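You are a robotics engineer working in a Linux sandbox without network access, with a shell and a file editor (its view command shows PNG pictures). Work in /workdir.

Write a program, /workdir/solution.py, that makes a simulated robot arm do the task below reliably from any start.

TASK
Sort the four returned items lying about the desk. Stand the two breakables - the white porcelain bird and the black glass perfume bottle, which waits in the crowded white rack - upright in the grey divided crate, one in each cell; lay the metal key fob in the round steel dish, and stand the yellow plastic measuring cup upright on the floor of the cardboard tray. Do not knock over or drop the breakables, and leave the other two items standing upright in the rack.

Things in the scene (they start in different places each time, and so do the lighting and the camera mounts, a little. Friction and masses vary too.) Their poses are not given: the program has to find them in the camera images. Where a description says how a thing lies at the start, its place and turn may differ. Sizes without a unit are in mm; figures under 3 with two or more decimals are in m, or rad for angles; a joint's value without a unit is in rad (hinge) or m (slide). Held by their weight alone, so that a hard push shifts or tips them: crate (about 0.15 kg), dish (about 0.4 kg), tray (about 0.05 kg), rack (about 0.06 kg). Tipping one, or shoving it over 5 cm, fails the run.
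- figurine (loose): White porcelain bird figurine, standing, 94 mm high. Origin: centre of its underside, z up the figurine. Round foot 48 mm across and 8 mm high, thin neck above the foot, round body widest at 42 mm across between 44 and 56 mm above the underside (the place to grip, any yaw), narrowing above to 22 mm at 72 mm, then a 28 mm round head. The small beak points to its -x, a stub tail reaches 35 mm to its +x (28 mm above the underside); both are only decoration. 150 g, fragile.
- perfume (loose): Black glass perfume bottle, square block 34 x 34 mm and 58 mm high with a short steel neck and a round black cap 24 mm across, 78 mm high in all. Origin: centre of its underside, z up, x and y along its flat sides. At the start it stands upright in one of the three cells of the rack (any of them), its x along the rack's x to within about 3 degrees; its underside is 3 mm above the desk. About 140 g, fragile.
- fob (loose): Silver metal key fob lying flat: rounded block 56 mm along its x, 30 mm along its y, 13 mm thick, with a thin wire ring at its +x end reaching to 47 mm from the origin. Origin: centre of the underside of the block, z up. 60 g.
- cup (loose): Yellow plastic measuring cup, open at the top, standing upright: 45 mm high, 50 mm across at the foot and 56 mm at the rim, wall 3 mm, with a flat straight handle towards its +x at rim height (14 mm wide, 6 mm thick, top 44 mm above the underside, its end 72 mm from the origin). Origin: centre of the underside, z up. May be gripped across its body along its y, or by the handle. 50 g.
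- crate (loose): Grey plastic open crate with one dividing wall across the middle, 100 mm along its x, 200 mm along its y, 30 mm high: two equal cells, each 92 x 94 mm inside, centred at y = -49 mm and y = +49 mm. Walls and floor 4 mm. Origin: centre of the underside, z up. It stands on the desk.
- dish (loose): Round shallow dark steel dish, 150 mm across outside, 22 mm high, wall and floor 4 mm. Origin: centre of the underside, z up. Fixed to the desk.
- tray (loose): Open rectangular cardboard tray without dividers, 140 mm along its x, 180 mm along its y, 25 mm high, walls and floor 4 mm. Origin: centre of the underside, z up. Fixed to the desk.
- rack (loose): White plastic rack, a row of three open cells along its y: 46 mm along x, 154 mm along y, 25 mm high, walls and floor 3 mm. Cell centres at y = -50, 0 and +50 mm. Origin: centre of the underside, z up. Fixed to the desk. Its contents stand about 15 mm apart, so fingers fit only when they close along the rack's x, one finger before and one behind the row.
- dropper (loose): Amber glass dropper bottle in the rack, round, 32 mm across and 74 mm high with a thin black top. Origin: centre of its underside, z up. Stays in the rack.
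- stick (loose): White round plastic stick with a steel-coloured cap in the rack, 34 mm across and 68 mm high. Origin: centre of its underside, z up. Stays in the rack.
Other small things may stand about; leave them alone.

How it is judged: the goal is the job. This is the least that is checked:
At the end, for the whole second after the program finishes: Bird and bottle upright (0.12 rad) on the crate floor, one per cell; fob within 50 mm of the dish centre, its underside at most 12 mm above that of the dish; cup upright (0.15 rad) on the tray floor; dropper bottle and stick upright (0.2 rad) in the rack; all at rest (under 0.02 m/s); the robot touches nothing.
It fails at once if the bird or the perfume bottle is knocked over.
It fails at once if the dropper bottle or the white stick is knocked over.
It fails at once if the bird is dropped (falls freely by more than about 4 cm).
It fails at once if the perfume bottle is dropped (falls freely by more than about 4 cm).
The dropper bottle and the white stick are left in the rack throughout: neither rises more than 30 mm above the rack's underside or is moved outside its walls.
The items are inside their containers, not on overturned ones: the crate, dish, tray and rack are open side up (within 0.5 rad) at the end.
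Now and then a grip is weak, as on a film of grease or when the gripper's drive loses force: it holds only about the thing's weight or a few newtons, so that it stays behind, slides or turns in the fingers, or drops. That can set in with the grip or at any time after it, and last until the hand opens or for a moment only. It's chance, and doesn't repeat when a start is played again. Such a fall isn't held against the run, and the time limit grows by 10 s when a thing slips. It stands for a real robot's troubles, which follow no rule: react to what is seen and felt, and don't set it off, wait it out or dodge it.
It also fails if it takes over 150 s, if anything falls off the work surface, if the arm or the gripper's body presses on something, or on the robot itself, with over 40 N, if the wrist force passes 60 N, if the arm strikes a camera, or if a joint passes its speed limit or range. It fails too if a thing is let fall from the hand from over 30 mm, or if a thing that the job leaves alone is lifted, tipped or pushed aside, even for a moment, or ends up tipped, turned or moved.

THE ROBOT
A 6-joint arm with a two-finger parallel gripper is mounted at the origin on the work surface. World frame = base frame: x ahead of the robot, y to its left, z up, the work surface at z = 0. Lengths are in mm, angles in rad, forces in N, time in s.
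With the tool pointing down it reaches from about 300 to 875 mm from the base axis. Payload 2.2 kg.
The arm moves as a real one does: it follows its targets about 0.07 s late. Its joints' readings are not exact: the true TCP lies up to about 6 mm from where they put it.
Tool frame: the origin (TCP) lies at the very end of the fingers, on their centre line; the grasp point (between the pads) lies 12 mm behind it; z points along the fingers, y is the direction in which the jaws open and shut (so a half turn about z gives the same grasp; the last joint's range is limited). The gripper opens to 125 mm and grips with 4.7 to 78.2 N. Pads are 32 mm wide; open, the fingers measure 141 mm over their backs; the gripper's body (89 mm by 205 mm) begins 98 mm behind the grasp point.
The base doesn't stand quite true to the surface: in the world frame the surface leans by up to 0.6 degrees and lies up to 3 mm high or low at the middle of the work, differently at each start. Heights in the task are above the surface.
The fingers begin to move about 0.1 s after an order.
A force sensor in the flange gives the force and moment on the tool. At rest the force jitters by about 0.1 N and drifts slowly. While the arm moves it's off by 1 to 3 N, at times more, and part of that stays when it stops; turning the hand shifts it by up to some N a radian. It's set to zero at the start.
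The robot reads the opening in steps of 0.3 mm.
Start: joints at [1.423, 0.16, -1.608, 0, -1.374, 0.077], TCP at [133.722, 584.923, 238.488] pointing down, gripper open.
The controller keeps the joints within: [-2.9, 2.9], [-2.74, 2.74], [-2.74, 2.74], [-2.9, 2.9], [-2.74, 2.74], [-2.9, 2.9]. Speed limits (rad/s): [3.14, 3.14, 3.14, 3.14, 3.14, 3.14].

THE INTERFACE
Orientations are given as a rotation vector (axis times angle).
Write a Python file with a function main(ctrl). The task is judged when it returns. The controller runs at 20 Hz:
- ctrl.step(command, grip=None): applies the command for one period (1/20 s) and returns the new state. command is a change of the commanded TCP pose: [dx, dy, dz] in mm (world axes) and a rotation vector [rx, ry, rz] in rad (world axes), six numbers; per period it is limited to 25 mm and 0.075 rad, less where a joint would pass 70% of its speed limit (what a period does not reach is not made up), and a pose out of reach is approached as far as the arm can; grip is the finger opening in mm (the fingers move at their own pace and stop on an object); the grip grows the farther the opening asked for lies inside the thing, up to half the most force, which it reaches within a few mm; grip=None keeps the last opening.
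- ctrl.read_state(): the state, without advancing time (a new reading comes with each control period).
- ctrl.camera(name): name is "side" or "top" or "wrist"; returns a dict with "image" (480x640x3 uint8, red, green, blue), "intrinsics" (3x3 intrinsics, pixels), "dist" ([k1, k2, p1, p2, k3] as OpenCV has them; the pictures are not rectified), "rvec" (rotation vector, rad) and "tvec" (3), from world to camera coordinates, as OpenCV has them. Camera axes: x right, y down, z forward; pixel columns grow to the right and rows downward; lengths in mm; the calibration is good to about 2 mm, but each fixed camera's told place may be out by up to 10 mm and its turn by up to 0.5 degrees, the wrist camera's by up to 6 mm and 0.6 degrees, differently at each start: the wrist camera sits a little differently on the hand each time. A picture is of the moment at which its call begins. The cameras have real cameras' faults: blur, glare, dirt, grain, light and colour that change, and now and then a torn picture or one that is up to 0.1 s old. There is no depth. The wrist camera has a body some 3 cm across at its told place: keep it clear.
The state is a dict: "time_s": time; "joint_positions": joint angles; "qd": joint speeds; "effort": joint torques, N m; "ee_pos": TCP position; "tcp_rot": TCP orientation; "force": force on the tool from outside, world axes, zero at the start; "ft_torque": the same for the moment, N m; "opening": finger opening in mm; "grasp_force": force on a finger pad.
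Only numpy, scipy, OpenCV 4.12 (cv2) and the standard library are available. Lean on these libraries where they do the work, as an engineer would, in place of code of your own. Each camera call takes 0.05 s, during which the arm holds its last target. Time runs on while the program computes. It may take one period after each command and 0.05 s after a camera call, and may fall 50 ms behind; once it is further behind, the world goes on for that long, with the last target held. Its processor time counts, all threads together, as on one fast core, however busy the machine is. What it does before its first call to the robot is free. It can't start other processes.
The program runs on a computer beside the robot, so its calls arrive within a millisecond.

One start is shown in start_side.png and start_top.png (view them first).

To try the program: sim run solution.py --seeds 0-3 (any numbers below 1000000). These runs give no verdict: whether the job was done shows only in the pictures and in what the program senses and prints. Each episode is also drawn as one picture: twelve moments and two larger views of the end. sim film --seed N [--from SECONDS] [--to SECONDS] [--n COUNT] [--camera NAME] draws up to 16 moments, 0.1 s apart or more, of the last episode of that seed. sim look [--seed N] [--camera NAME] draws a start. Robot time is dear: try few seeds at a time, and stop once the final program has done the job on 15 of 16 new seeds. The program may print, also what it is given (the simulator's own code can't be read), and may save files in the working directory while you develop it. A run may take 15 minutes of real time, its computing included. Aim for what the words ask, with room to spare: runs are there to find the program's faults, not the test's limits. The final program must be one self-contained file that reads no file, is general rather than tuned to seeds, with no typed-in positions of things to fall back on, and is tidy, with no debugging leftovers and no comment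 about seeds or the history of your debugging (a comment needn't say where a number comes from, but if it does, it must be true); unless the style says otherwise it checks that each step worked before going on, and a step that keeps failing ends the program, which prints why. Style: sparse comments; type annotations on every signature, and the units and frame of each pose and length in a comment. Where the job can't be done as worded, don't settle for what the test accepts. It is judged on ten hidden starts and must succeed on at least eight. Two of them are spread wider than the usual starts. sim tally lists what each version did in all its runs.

View /workdir/start_side.png

View /workdir/start_top.png

```bash
cd /workdir; ls -la; sim --help; sim run --help; sim look --help; sim film --help; nproc; python3 -V
```

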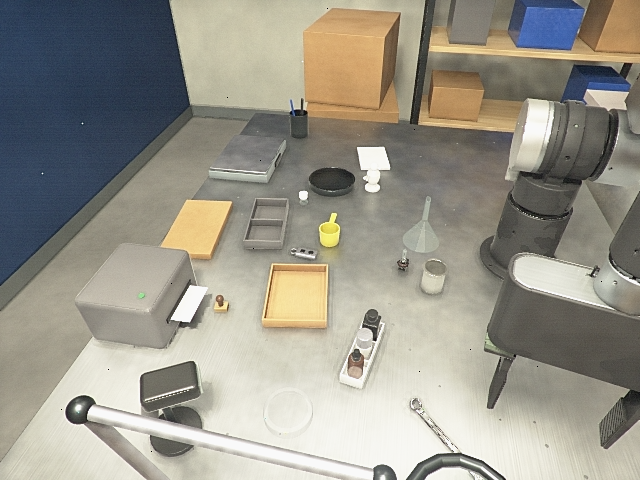

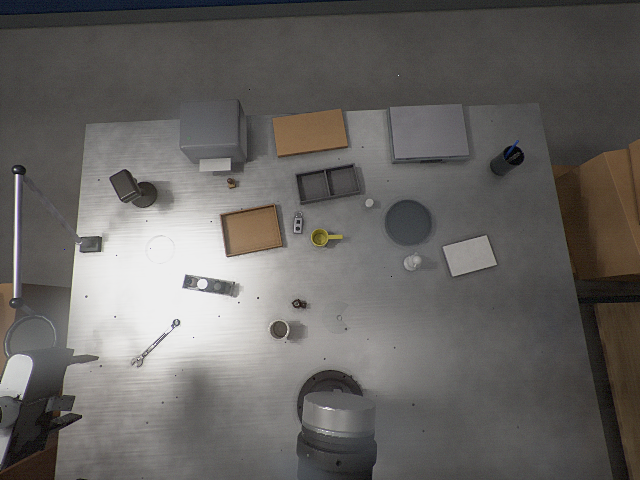

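```text
total 940
drwxr-xr-x  3 agent agent   4096 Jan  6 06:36 .
drwxr-xr-x 23 root  root    4096 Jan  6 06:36 ..
drwxr-xr-x  2 agent agent   4096 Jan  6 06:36 pics
-rw-r--r--  1 agent agent 461642 Jan  1  1970 start_side.png
-rw-r--r--  1 agent agent 483847 Jan  1  1970 start_top.png
usage: sim [-h] {run,look,film,tally} ...

positional arguments:
  {run,look,film,tally}

options:
  -h, --help            show this help message and exit
usage: sim run [-h] [--seeds SEEDS] [--film] program

positional arguments:
  program

options:
  -h, --help     show this help message and exit
  --seeds SEEDS
  --film
usage: sim look [-h] [--seed SEED] [--camera CAMERA]

options:
  -h, --help       show this help message and exit
  --seed SEED
  --camera CAMERA
usage: sim film [-h] [--seed SEED] [--from START] [--to STOP] [--n N]
                [--camera CAMERA]

options:
  -h, --help       show this help message and exit
  --seed SEED
  --from START
  --to STOP
  --n N
  --camera CAMERA
4
Python 3.13.15
```

```bash
cd /workdir; ls pics; for s in 0 1 2 3 4 5; do sim look --seed $s; done; ls pics; sim look --seed 0 --camera wrist; sim tally; python3 -c "import cv2, scipy, numpy; print(cv2.__version__, scipy.__version__, numpy.__version__)"; pip list 2>/dev/null
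```

```text
picture: /workdir/pics/look_1.png
picture: /workdir/pics/look_2.png
picture: /workdir/pics/look_3.png
picture: /workdir/pics/look_4.png
picture: /workdir/pics/look_5.png
picture: /workdir/pics/look_6.png
look_1.png
look_2.png
look_3.png
look_4.png
look_5.png
look_6.png
picture: /workdir/pics/look_7.png
no runs yet
4.12.0 1.16.1 2.3.5
```

View /workdir/pics/look_1.png

View /workdir/pics/look_2.png

View /workdir/pics/look_7.png

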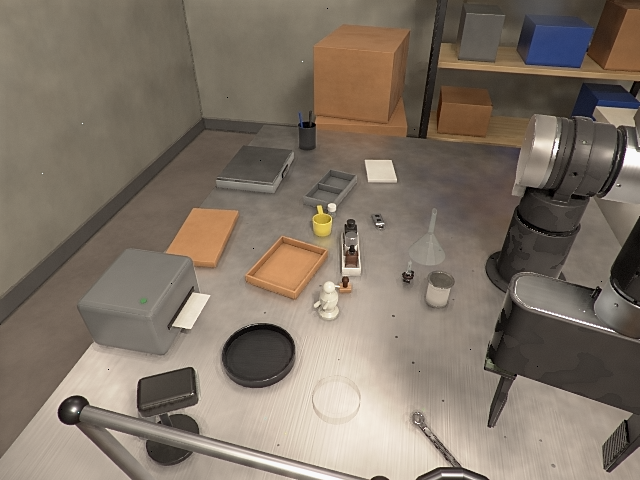

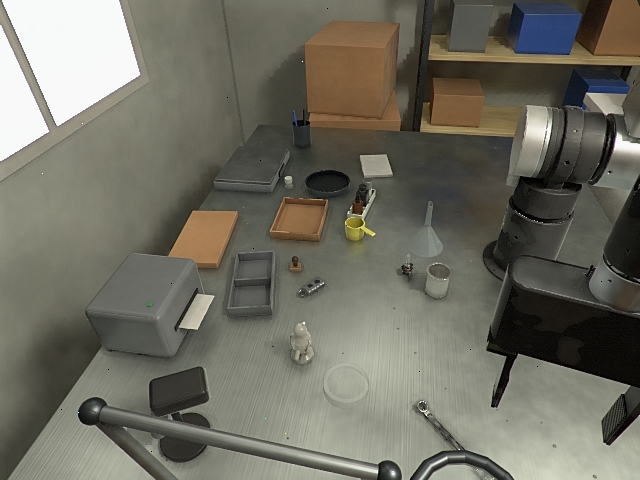

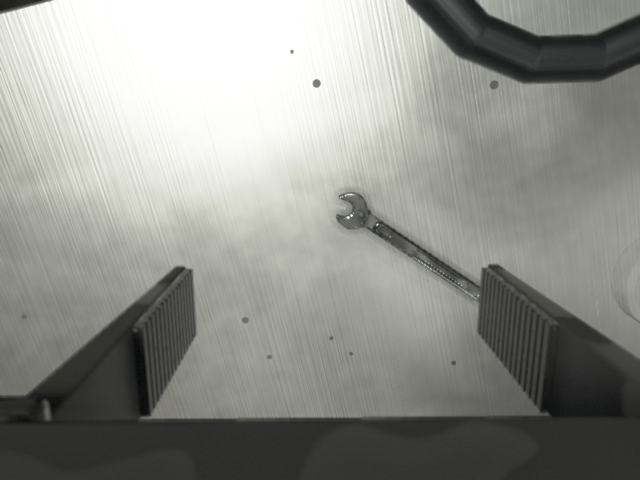

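```bash
cd /workdir; mkdir -p data dev; cat > dev/probe.py <<'E'
import numpy as np, cv2, pickle, time
from scipy.spatial.transform import Rotation as R
def main(ctrl):
    np.set_printoptions(precision=4,suppress=True)
    s=ctrl.read_state(); print(s)
    for n in ('top','side','wrist'):
        c=ctrl.camera(n)
        Rm=R.from_rotvec(c['rvec']).as_matrix(); C=-Rm.T@np.array(c['tvec'])
        print(n,{k:v for k,v in c.items() if k!='image'},C,Rm)
    Rt=R.from_rotvec(s['tcp_rot']).as_matrix()
    print(Rt); print('cam in tool',Rt.T@(C-s['ee_pos']),Rt.T@Rm.T)
E
sim run dev/probe.py --seeds 0
python3 - <<'E'
import cv2,numpy as np
im=[cv2.imread(f'/workdir/pics/look_{i}.png') for i in (3,4,5,6)]
cv2.imwrite('/workdir/pics/m.png',np.vstack([np.hstack(im[:2]),np.hstack(im[2:])]))
E
```

View /workdir/pics/m.png

```text
seed 0: ran (1.45 s)
  peaks (forces smoothed over 0.04 s; joint_speed as a share of its limit): {'wrist_N': 0.87, 'joint_speed': 0.0}
  printed:
    {'time_s': 0.0, 'joint_positions': array([ 1.4228,  0.1664, -1.6177,  0.0024, -1.3738,  0.0767]), 'qd': array([-0.0002,  0.0063, -0.0104,  0.0018, -0.0042,  0.0001]), 'effort': array([  0.0537, -40.0952,  29.8872,  -1.8747,  -0.1073,   0.0219]), 'ee_pos': array([131.9362, 579.4017, 229.3769]), 'tcp_rot': array([ 2.4496,  1.9519, -0.0211]), 'force': array([0., 0., 0.]), 'ft_torque': array([-0.0001, -0.0011,  0.0007]), 'grasp_force': 0.0, 'opening': 125.01899999999999}
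    top {'intrinsics': array([[366.73,   0.  , 320.78],
           [  0.  , 366.79, 231.74],
           [  0.  ,   0.  ,   1.  ]]), 'dist': array([-0.0328,  0.0366, -0.0002,  0.    , -0.0126]), 'rvec': array([ 2.0828, -2.1464,  0.205 ]), 'tvec': array([  22.4381,  508.612 , 1081.7226])} [ 285.8696    4.7646 1160.8485] [[-0.0293 -0.9995 -0.008 ]
     [-0.9799  0.0303 -0.1969]
     [ 0.1971  0.0021 -0.9804]]
    side {'intrinsics': array([[431.4   ,   0.    , 329.1467],
           [  0.    , 430.9333, 240.1   ],
           [  0.    ,   0.    ,   1.    ]]), 'dist': array([-0.0546,  0.0641,  0.0003, -0.    , -0.0207]), 'rvec': array([ 0.2734, -2.7531,  1.3419]), 'tvec': array([ 501.7727,   86.0478, 1102.7606])} [352.6163 896.7308 739.457 ] [[-0.982  -0.1881  0.0178]
     [-0.1299  0.6037 -0.7865]
     [ 0.1372 -0.7747 -0.6173]]
    wrist {'intrinsics': array([[487.5533,   0.    , 318.1933],
           [  0.    , 487.5533, 235.6067],
           [  0.    ,   0.    ,   1.    ]]), 'dist': array([0., 0., 0., 0., 0.]), 'rvec': array([-2.8811,  0.3242,  0.0424]), 'tvec': array([  7.1449, 545.8944, 580.9831])} [142.8549 654.5989 432.0715] [[ 0.9749 -0.2225 -0.0018]
     [-0.2155 -0.9462  0.2413]
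     [-0.0554 -0.2349 -0.9704]]
    [[ 0.2233  0.9747 -0.0047]
     [ 0.9746 -0.2233 -0.0157]
     [-0.0164 -0.0011 -0.9999]]
    cam in tool [  72.4027   -6.3625 -203.9027] [[ 0.0009 -0.9743 -0.2254]
     [ 1.      0.001  -0.0006]
     [ 0.0008 -0.2254  0.9743]]
1 run
```

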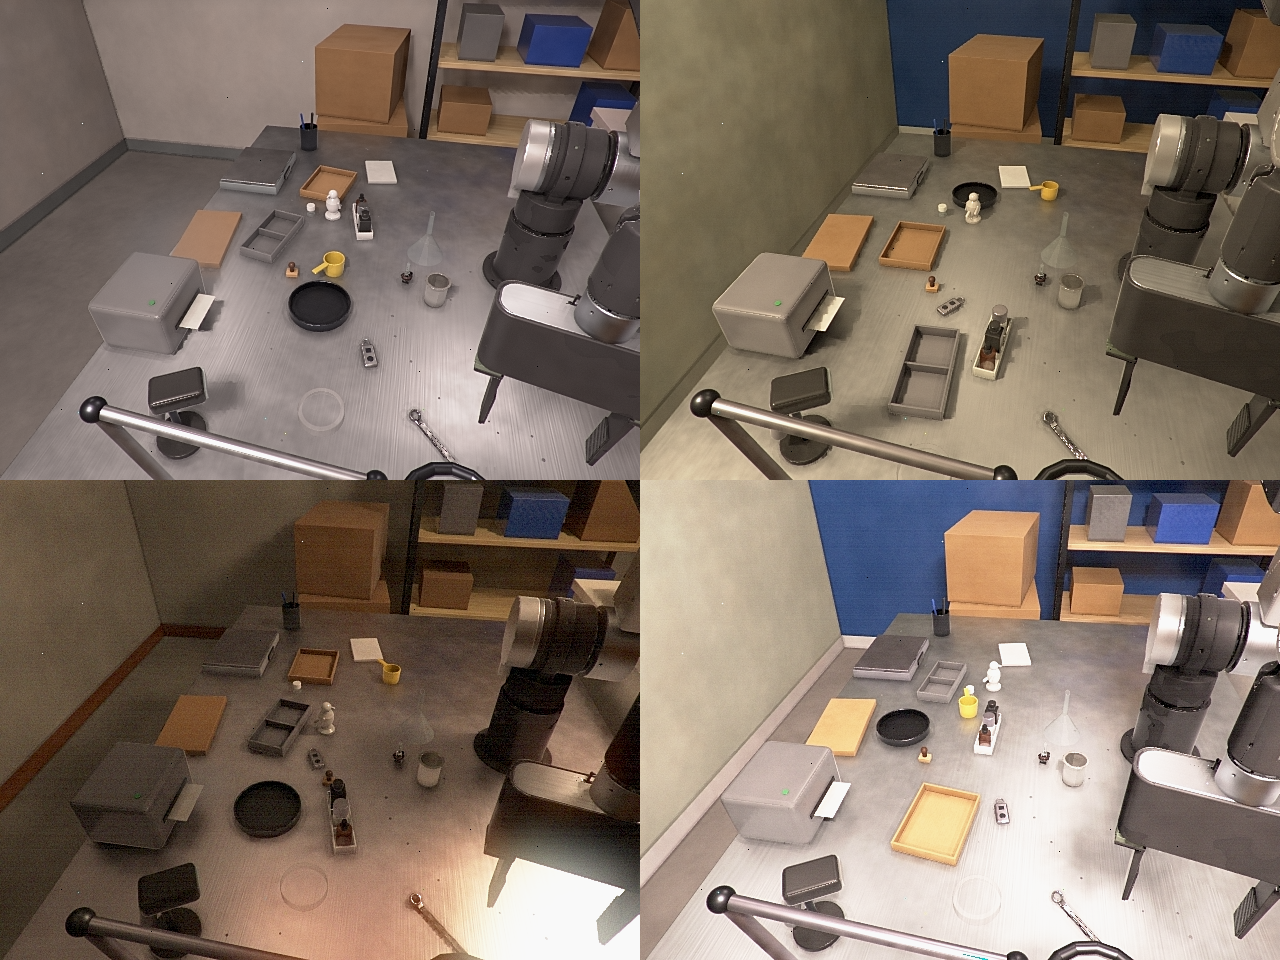

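```bash
cd /workdir; cat > dev/collect.py <<'E'
import numpy as np, cv2, pickle, time, os
from scipy.spatial.transform import Rotation as R
def down(yaw): return R.from_euler('z',yaw)*R.from_euler('x',np.pi)
def main(ctrl):
    s=ctrl.read_state()
    cur=[np.array(s['ee_pos']),R.from_rotvec(s['tcp_rot'])]
    log=[]
    def move(p,rot,v=400,w=1.2,grip=None):
        p=np.array(p,float); d=p-cur[0]; r=(rot*cur[1].inv()).as_rotvec()
        T=max(1.5*np.linalg.norm(d)/v,1.5*np.linalg.norm(r)/w,0.4); n=int(np.ceil(T*20))
        u=np.linspace(0,1,n+1); u=u*u*(3-2*u)
        for k in np.diff(u): log.append(ctrl.step(np.r_[d*k,r*k],grip))
        for i in range(6): log.append(ctrl.step(np.zeros(6),grip))
        cur[:]=[p,rot]
    out=[]
    def shot(n):
        st=ctrl.read_state(); c=ctrl.camera(n); c['state']=st; c['name']=n; out.append(c)
        if n=='wrist': print(np.round(cur[0]),np.round(st['ee_pos']-cur[0],1),np.round(st['joint_positions'],2),np.round((R.from_rotvec(st['tcp_rot'])*cur[1].inv()).as_rotvec(),4))
    shot('top');shot('side');shot('wrist')
    move([300,500,330],down(1.0))
    for y in (300,150,0,-150,-300):
        move([570,y,330],down(0)); shot('wrist')
    move([570,-300,330],down(0),grip=0)
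    for i in range(15): log.append(ctrl.step(np.zeros(6)))
    shot('wrist')
    k=len(os.listdir('/workdir/data'))
    pickle.dump((out,log),open(f'/workdir/data/s{k}_{int(time.time()*1000)%100000}.pkl','wb'))
E
sim run dev/collect.py --seeds 0; ls data; python3 - <<'E'
import cv2,numpy as np,pickle,glob
o,l=pickle.load(open(glob.glob('/workdir/data/*')[0],'rb'))
im=[c['image'][...,::-1] for c in o[3:]]
cv2.imwrite('/workdir/pics/m.png',np.vstack([np.hstack(im[:3]),np.hstack(im[3:])]))
print([round(s['opening'],1) for s in l[-30:]])
E
```

View /workdir/pics/m.png

```text
seed 0: ran (9.5 s)
  peaks (forces smoothed over 0.04 s; joint_speed as a share of its limit): {'wrist_N': 3.84, 'joint_speed': 0.22}
  printed:
    [132. 579. 229.] [ 0.  -0.3 -0.4] [ 1.42  0.17 -1.62  0.   -1.37  0.08] [-0.0009  0.0002 -0.0001]
    [570. 300. 330.] [1.4 5.7 8.7] [ 0.57  0.24 -1.33 -0.01 -1.56  0.57] [-0.0012 -0.0153  0.0006]
    [570. 150. 330.] [1.5 6.  9.6] [ 0.35  0.1  -1.49 -0.01 -1.54  0.35] [-0.0004 -0.0164  0.0008]
    [570.   0. 330.] [1.7 6.5 8.8] [ 0.09  0.05 -1.54 -0.   -1.53  0.09] [-0.0001 -0.0158  0.0014]
    [ 570. -150.  330.] [1.8 6.6 8.4] [-0.17  0.09 -1.5   0.   -1.54 -0.17] [ 0.0001 -0.016   0.0016]
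    [ 570. -300.  330.] [2.4 6.6 9.6] [-0.41  0.23 -1.34  0.01 -1.55 -0.41] [-0.0003 -0.0173  0.0018]
    [ 570. -300.  330.] [1.7 5.5 9.5] [-0.41  0.23 -1.34  0.01 -1.55 -0.41] [-0.0013 -0.0168  0.0005]
seed 0 drawn, picture: /workdir/pics/film_2_0.png
1 run
s0_95874.pkl
[125.0, 125.0, 125.0, 119.0, 108.1, 95.0, 81.7, 67.9, 54.3, 40.5, 26.6, 12.8, 4.4, 1.6, 0.5, 0.5, 0.5, 0.5, 0.5, 0.5, 0.5, 0.5, 0.5, 0.5, 0.5, 0.5, 0.5, 0.5, 0.5, 0.5]
```

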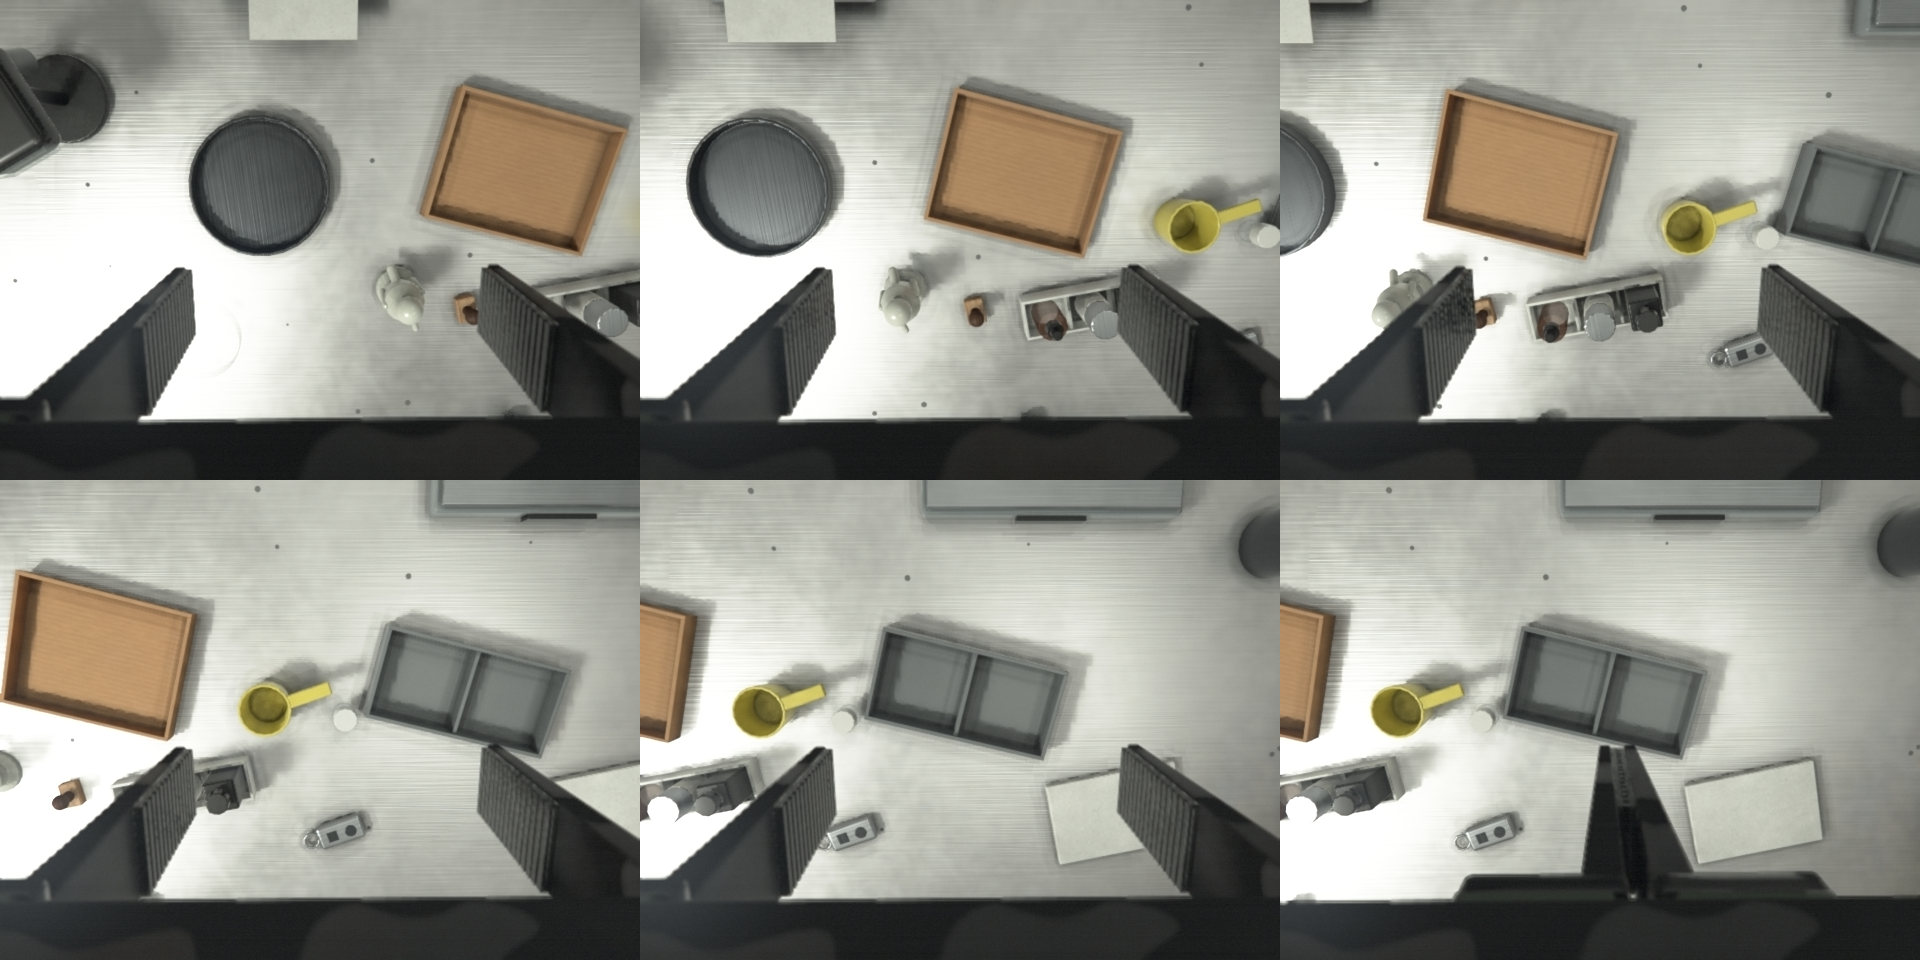

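```bash
cd /workdir; python3 - <<'E'
import cv2,numpy as np,pickle,glob
np.set_printoptions(precision=2,suppress=True,linewidth=200)
o,l=pickle.load(open(glob.glob('/workdir/data/*')[0],'rb'))
for s in l[:90]: print(round(s['time_s'],2),s['ee_pos'],s['force'],s['ft_torque'])
from scipy.spatial.transform import Rotation as R
for c in o[2:]:
    s=c['state'];Rm=R.from_rotvec(c['rvec']).as_matrix(); C=-Rm.T@np.array(c['tvec']);Rt=R.from_rotvec(s['tcp_rot']).as_matrix()
    print(Rt.T@(C-s['ee_pos']),R.from_matrix(Rt.T@Rm.T).as_rotvec()*1000)
im=np.median([c['image'] for c in o[3:8]],axis=0)[230:440,100:580,::-1]
cv2.imwrite('pics/m.png',cv2.resize((255*(im/255)**.6).astype(np.uint8),None,fx=4,fy=4,interpolation=cv2.INTER_CUBIC))
E
```

View /workdir/pics/m.png

```text
0.2 [131.95 579.32 229.27] [-0.71  0.08 -0.57] [-0.01  0.    0.01]
0.25 [132.32 578.76 229.17] [-1.91  1.1  -2.37] [ 0.12  0.18 -0.01]
0.3 [135.65 576.52 231.5 ] [-4.15  0.53 -2.6 ] [0.02 0.33 0.02]
0.35 [143.56 573.72 237.64] [-2.41  3.37 -1.15] [0.05 0.22 0.02]
0.4 [154.9  570.4  246.43] [-2.78  0.81  0.25] [ 0.07  0.11 -0.  ]
0.45 [167.89 565.59 255.65] [-0.32  1.09  0.97] [0.06 0.08 0.  ]
0.5 [182.07 559.11 264.5 ] [-0.7   0.45 -0.08] [-0.01  0.06  0.01]
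0.55 [197.37 551.85 273.59] [-0.34  0.98 -3.31] [-0.02  0.03  0.  ]
0.6 [213.33 544.46 283.17] [-1.13 -0.54 -0.77] [-0.06 -0.02 -0.01]
0.65 [229.45 537.12 292.91] [ 0.18  1.93 -0.16] [-0.04 -0.04 -0.  ]
0.7 [245.18 529.92 302.38] [-0.3  -0.71 -0.22] [-0.09 -0.08 -0.01]
0.75 [260.03 523.1  311.26] [-0.92 -2.2   1.19] [-0.1  -0.12 -0.02]
0.8 [273.5  516.9  319.25] [ 1.33 -0.55 -0.88] [-0.12 -0.14 -0.02]
0.85 [285.12 511.56 326.07] [ 3.21 -2.86  0.63] [-0.15 -0.18 -0.02]
0.9 [294.36 507.28 331.52] [ 2.45 -1.97 -0.44] [-0.14 -0.22 -0.02]
0.95 [300.69 504.38 335.7 ] [ 2.92 -3.16 -0.02] [-0.22 -0.24 -0.01]
1.0 [303.6  503.58 338.09] [ 4.03 -1.23  0.16] [-0.16 -0.26 -0.02]
1.05 [303.11 503.98 338.39] [ 2.08 -0.59  0.05] [-0.09 -0.1  -0.03]
1.1 [302.07 504.14 337.74] [ 1.01 -0.58 -1.07] [-0.08  0.04 -0.01]
1.15 [302.09 504.14 337.57] [ 2.4  -0.9  -1.04] [-0.13 -0.1  -0.01]
1.2 [301.67 504.51 337.76] [ 2.27 -0.11 -0.77] [-0.08 -0.05 -0.01]
1.25 [301.29 504.8  337.85] [ 1.57 -0.81 -0.63] [-0.09 -0.02 -0.01]
1.3 [301.36 504.94 337.97] [ 1.76 -0.9  -0.42] [-0.08 -0.05 -0.01]
1.35 [301.53 504.92 338.14] [ 1.   -0.45 -0.49] [-0.05  0.01 -0.  ]
1.4 [303.09 503.97 338.16] [-0.65  2.47 -1.29] [0.09 0.18 0.  ]
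1.45 [308.15 500.7  338.35] [-0.08 -0.88 -0.93] [0.   0.1  0.01]
1.5 [315.69 495.86 339.08] [ 1.16  2.04 -0.53] [0.05 0.03 0.  ]
1.55 [324.62 489.47 339.67] [0.48 0.97 0.11] [-0.02  0.06  0.01]
1.6 [334.94 481.95 339.8 ] [ 1.3   1.6  -0.02] [-0.01  0.02 -0.02]
1.65 [346.45 473.34 339.73] [1.89 1.02 0.75] [-0.04  0.01 -0.02]
1.7 [359.28 463.92 339.72] [ 1.73 -0.08 -0.53] [ 0.   -0.03 -0.02]
1.75 [372.67 453.15 339.61] [ 1.55  0.07 -1.09] [-0.12  0.01 -0.  ]
1.8 [386.9  442.26 339.35] [ 0.97 -0.49 -1.  ] [-0.11 -0.02 -0.03]
1.85 [401.84 431.02 339.15] [ 3.88 -2.14 -1.52] [-0.12 -0.06 -0.02]
1.9 [417.31 419.56 339.17] [ 3.85 -2.55 -0.39] [-0.13 -0.07 -0.01]
1.95 [433.   407.98 339.22] [ 5.68 -2.08 -1.48] [-0.11 -0.09 -0.04]
2.0 [448.71 396.35 339.19] [ 3.44 -2.81 -0.12] [-0.13 -0.09 -0.03]
2.05 [464.25 384.79 339.09] [ 6.18 -2.7   0.01] [-0.17 -0.14 -0.04]
2.1 [479.46 373.48 338.97] [ 3.38 -3.26  0.9 ] [-0.19 -0.15 -0.04]
2.15 [494.16 362.54 338.83] [ 2.93 -2.32 -1.25] [-0.2  -0.14 -0.04]
2.2 [508.15 352.12 338.67] [ 2.13 -4.45 -0.21] [-0.21 -0.15 -0.04]
2.25 [521.25 342.33 338.49] [ 5.2  -4.51  1.08] [-0.23 -0.16 -0.05]
2.3 [533.28 333.35 338.3 ] [ 4.53 -2.91  0.73] [-0.23 -0.18 -0.04]
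2.35 [544.05 325.29 338.1 ] [ 5.13 -5.1  -1.27] [-0.28 -0.21 -0.06]
2.4 [553.38 318.29 337.9 ] [ 5.01 -5.28 -1.59] [-0.29 -0.23 -0.06]
2.45 [561.08 312.49 337.7 ] [ 4.92 -4.36 -0.91] [-0.28 -0.23 -0.06]
2.5 [566.92 308.08 337.58] [ 4.85 -6.08 -1.27] [-0.31 -0.26 -0.06]
2.55 [570.68 305.35 337.63] [ 5.36 -6.02 -0.61] [-0.33 -0.25 -0.07]
2.6 [572.2  304.38 337.82] [ 5.33 -6.04 -0.66] [-0.33 -0.24 -0.06]
2.65 [571.88 304.91 338.21] [ 4.93 -5.19 -0.71] [-0.24 -0.13 -0.05]
2.7 [571.55 305.59 338.62] [ 3.92 -4.06 -0.57] [-0.16 -0.09 -0.04]
2.75 [571.57 305.27 338.57] [ 4.19 -5.21 -0.96] [-0.23 -0.14 -0.06]
2.8 [571.5  305.35 338.49] [ 4.73 -5.3  -1.24] [-0.24 -0.14 -0.05]
2.85 [571.39 305.67 338.69] [ 4.04 -5.38 -0.57] [-0.21 -0.12 -0.05]
2.95 [571.4  305.64 338.91] [ 4.65 -5.06 -0.79] [-0.2  -0.13 -0.06]
3.0 [571.11 305.08 339.11] [ 4.59 -2.95 -0.48] [ 0.09 -0.18 -0.04]
3.05 [570.36 299.81 339.34] [ 3.83 -1.35  0.46] [ 0.21 -0.06 -0.04]
3.1 [570.55 288.03 339.45] [ 5.41 -0.2   0.36] [ 0.08 -0.13 -0.06]
3.15 [570.76 271.98 339.58] [ 4.98 -3.39 -1.36] [-0.12 -0.14 -0.05]
3.2 [570.79 254.25 339.98] [ 3.49 -4.69 -0.83] [-0.12 -0.12 -0.04]
3.25 [570.95 235.21 340.57] [ 4.49 -4.93  0.38] [-0.17 -0.13 -0.06]
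3.3 [571.19 215.69 341.12] [ 4.6  -6.21 -1.13] [-0.27 -0.12 -0.05]
3.35 [571.29 197.14 341.5 ] [ 3.65 -8.17  0.04] [-0.33 -0.12 -0.05]
3.4 [571.36 180.48 341.76] [ 3.11 -7.39  0.54] [-0.37 -0.11 -0.06]
3.45 [571.45 166.69 341.95] [ 3.63 -7.26  1.14] [-0.44 -0.14 -0.05]
3.5 [571.55 156.9  342.06] [ 4.76 -7.31 -1.25] [-0.52 -0.1  -0.06]
3.55 [571.9  152.35 342.03] [ 4.48 -8.48 -0.75] [-0.53 -0.13 -0.06]
3.6 [572.12 153.   341.5 ] [ 4.03 -5.86 -1.33] [-0.32 -0.16 -0.05]
3.65 [571.69 154.98 340.8 ] [ 3.47 -4.18 -1.39] [-0.1  -0.08 -0.06]
3.7 [571.8  155.22 340.49] [ 4.48 -5.56 -0.47] [-0.25 -0.13 -0.06]
3.75 [571.63 155.52 340.04] [ 4.26 -5.28 -1.12] [-0.22 -0.11 -0.07]
3.8 [571.46 156.   339.58] [ 4.21 -5.18 -0.66] [-0.18 -0.1  -0.07]
3.9 [571.72 156.14 339.41] [ 4.45 -5.69 -0.64] [-0.21 -0.14 -0.06]
3.95 [571.65 155.61 339.09] [ 4.06 -1.68 -0.11] [ 0.1  -0.12 -0.05]
4.0 [571.32 150.31 338.24] [ 2.75  0.88 -0.85] [ 0.26 -0.11 -0.04]
4.05 [571.14 138.31 337.81] [ 4.51 -2.53 -0.69] [-0.   -0.12 -0.05]
4.1 [571.26 122.88 338.01] [ 4.9  -4.49 -0.59] [-0.09 -0.15 -0.04]
4.15 [571.39 105.38 338.42] [ 4.66 -4.66 -1.08] [-0.05 -0.11 -0.06]
4.2 [571.57  86.14 338.79] [ 5.71 -5.95  1.18] [-0.19 -0.14 -0.05]
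4.25 [571.65  66.66 339.03] [ 4.75 -6.76  0.8 ] [-0.27 -0.14 -0.06]
4.3 [571.66  48.14 339.17] [ 4.97 -6.49  0.05] [-0.33 -0.15 -0.07]
4.35 [571.64  31.44 339.21] [ 4.53 -7.95 -1.96] [-0.4  -0.12 -0.06]
4.4 [571.61  17.61 339.17] [ 3.   -6.71 -0.45] [-0.47 -0.13 -0.06]
4.45 [571.59   7.75 339.08] [ 5.02 -7.47 -1.46] [-0.53 -0.13 -0.07]
4.5 [571.62   3.09 338.95] [ 4.56 -8.27 -0.41] [-0.54 -0.15 -0.06]
4.55 [571.66   3.6  338.86] [ 4.85 -5.41 -0.65] [-0.32 -0.13 -0.06]
4.6 [571.7    5.57 338.91] [ 4.44 -3.54 -0.42] [-0.08 -0.12 -0.06]
4.65 [571.76   5.65 338.94] [ 4.21 -5.55 -0.29] [-0.28 -0.14 -0.05]
4.7 [571.65   6.05 338.76] [ 3.73 -5.37 -0.28] [-0.24 -0.14 -0.05]
4.75 [571.65   6.49 338.76] [ 3.96 -5.25 -0.16] [-0.19 -0.12 -0.04]
[  72.53   -6.45 -204.42] [-177.21 -178.29 1562.36]
[  72.53   -6.45 -204.42] [-177.21 -178.29 1562.37]
[  72.53   -6.45 -204.43] [-177.2  -178.29 1562.36]
[  72.53   -6.46 -204.42] [-177.21 -178.29 1562.35]
[  72.53   -6.45 -204.42] [-177.21 -178.29 1562.36]
[  72.53   -6.45 -204.43] [-177.21 -178.28 1562.37]
[  72.53   -6.45 -204.42] [-177.22 -178.29 1562.37]
```

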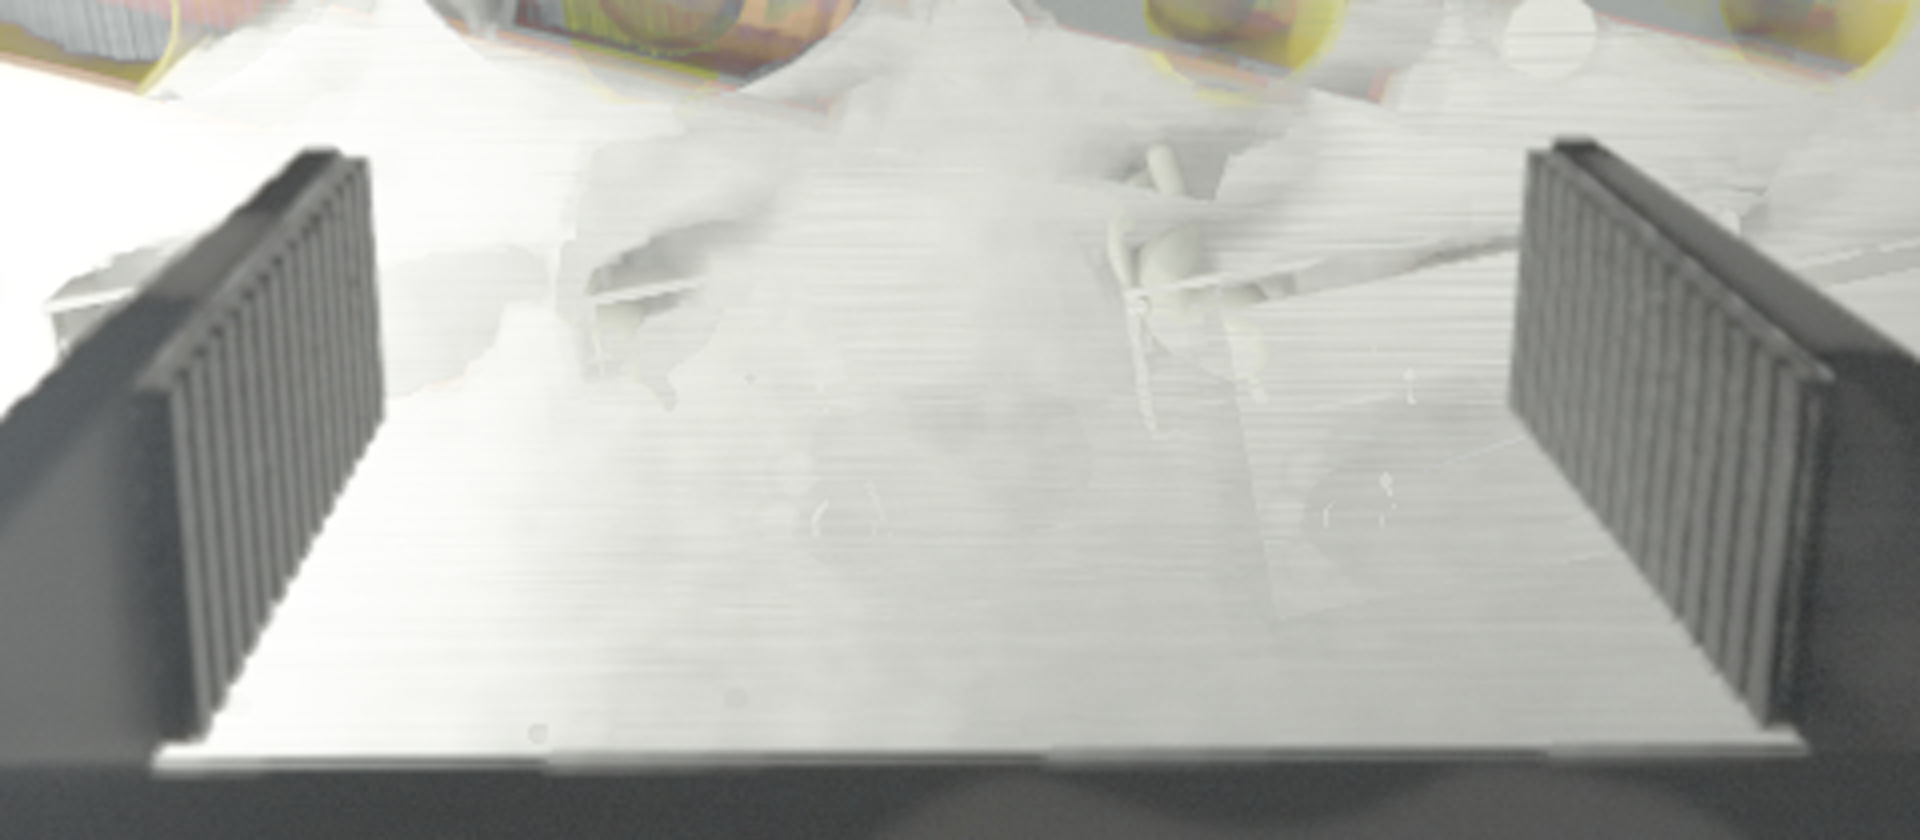

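```bash
cd /workdir; rm data/*; python3 - <<'E'
s=open('dev/collect.py').read()
a=s.index("    move([300,500"); b=s.index("    k=len(os")
s=s[:a]+"""    cur[0]=np.array([133.722, 584.923, 238.488]); cur[1]=down(1.346)
    move([330,430,320],down(0.7))
    for y in (340,170,0,-170,-340):
        move([600,y,320],down(0)); shot('wrist')
    for y in (-340,-170,0,170,340):
        move([440,y,320],down(0)); shot('wrist')
"""+s[b:]
s=s.replace("if n=='wrist': print","if 0: print")
open('dev/collect.py','w').write(s)
E
for s in 0 1 2 3 4 5 6 7 8 9; do sim run dev/collect.py --seeds $s | head -1; mv data/s*_*.pkl data/d$s.pkl; done; python3 - <<'E'
import cv2,numpy as np,pickle,glob
rows=[]
for k in range(10):
    o,l=pickle.load(open(f'/workdir/data/d{k}.pkl','rb'))
    rows.append(np.hstack([cv2.resize(o[i]['image'][...,::-1],None,fx=.6,fy=.6,interpolation=cv2.INTER_AREA) for i in (0,4,6,9,11)]))
cv2.imwrite('/workdir/pics/m.png',np.vstack(rows[:5]));cv2.imwrite('/workdir/pics/m2.png',np.vstack(rows[5:]))
E
```

View /workdir/pics/m.png

View /workdir/pics/m2.png

```text
seed 0: ran (13.15 s)
seed 1: ran (13.15 s)
seed 2: ran (13.15 s)
seed 3: ran (13.15 s)
seed 4: ran (13.15 s)
seed 5: ran (13.15 s)
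seed 6: ran (13.15 s)
seed 7: ran (13.15 s)
seed 8: ran (13.15 s)
seed 9: ran (13.15 s)
```

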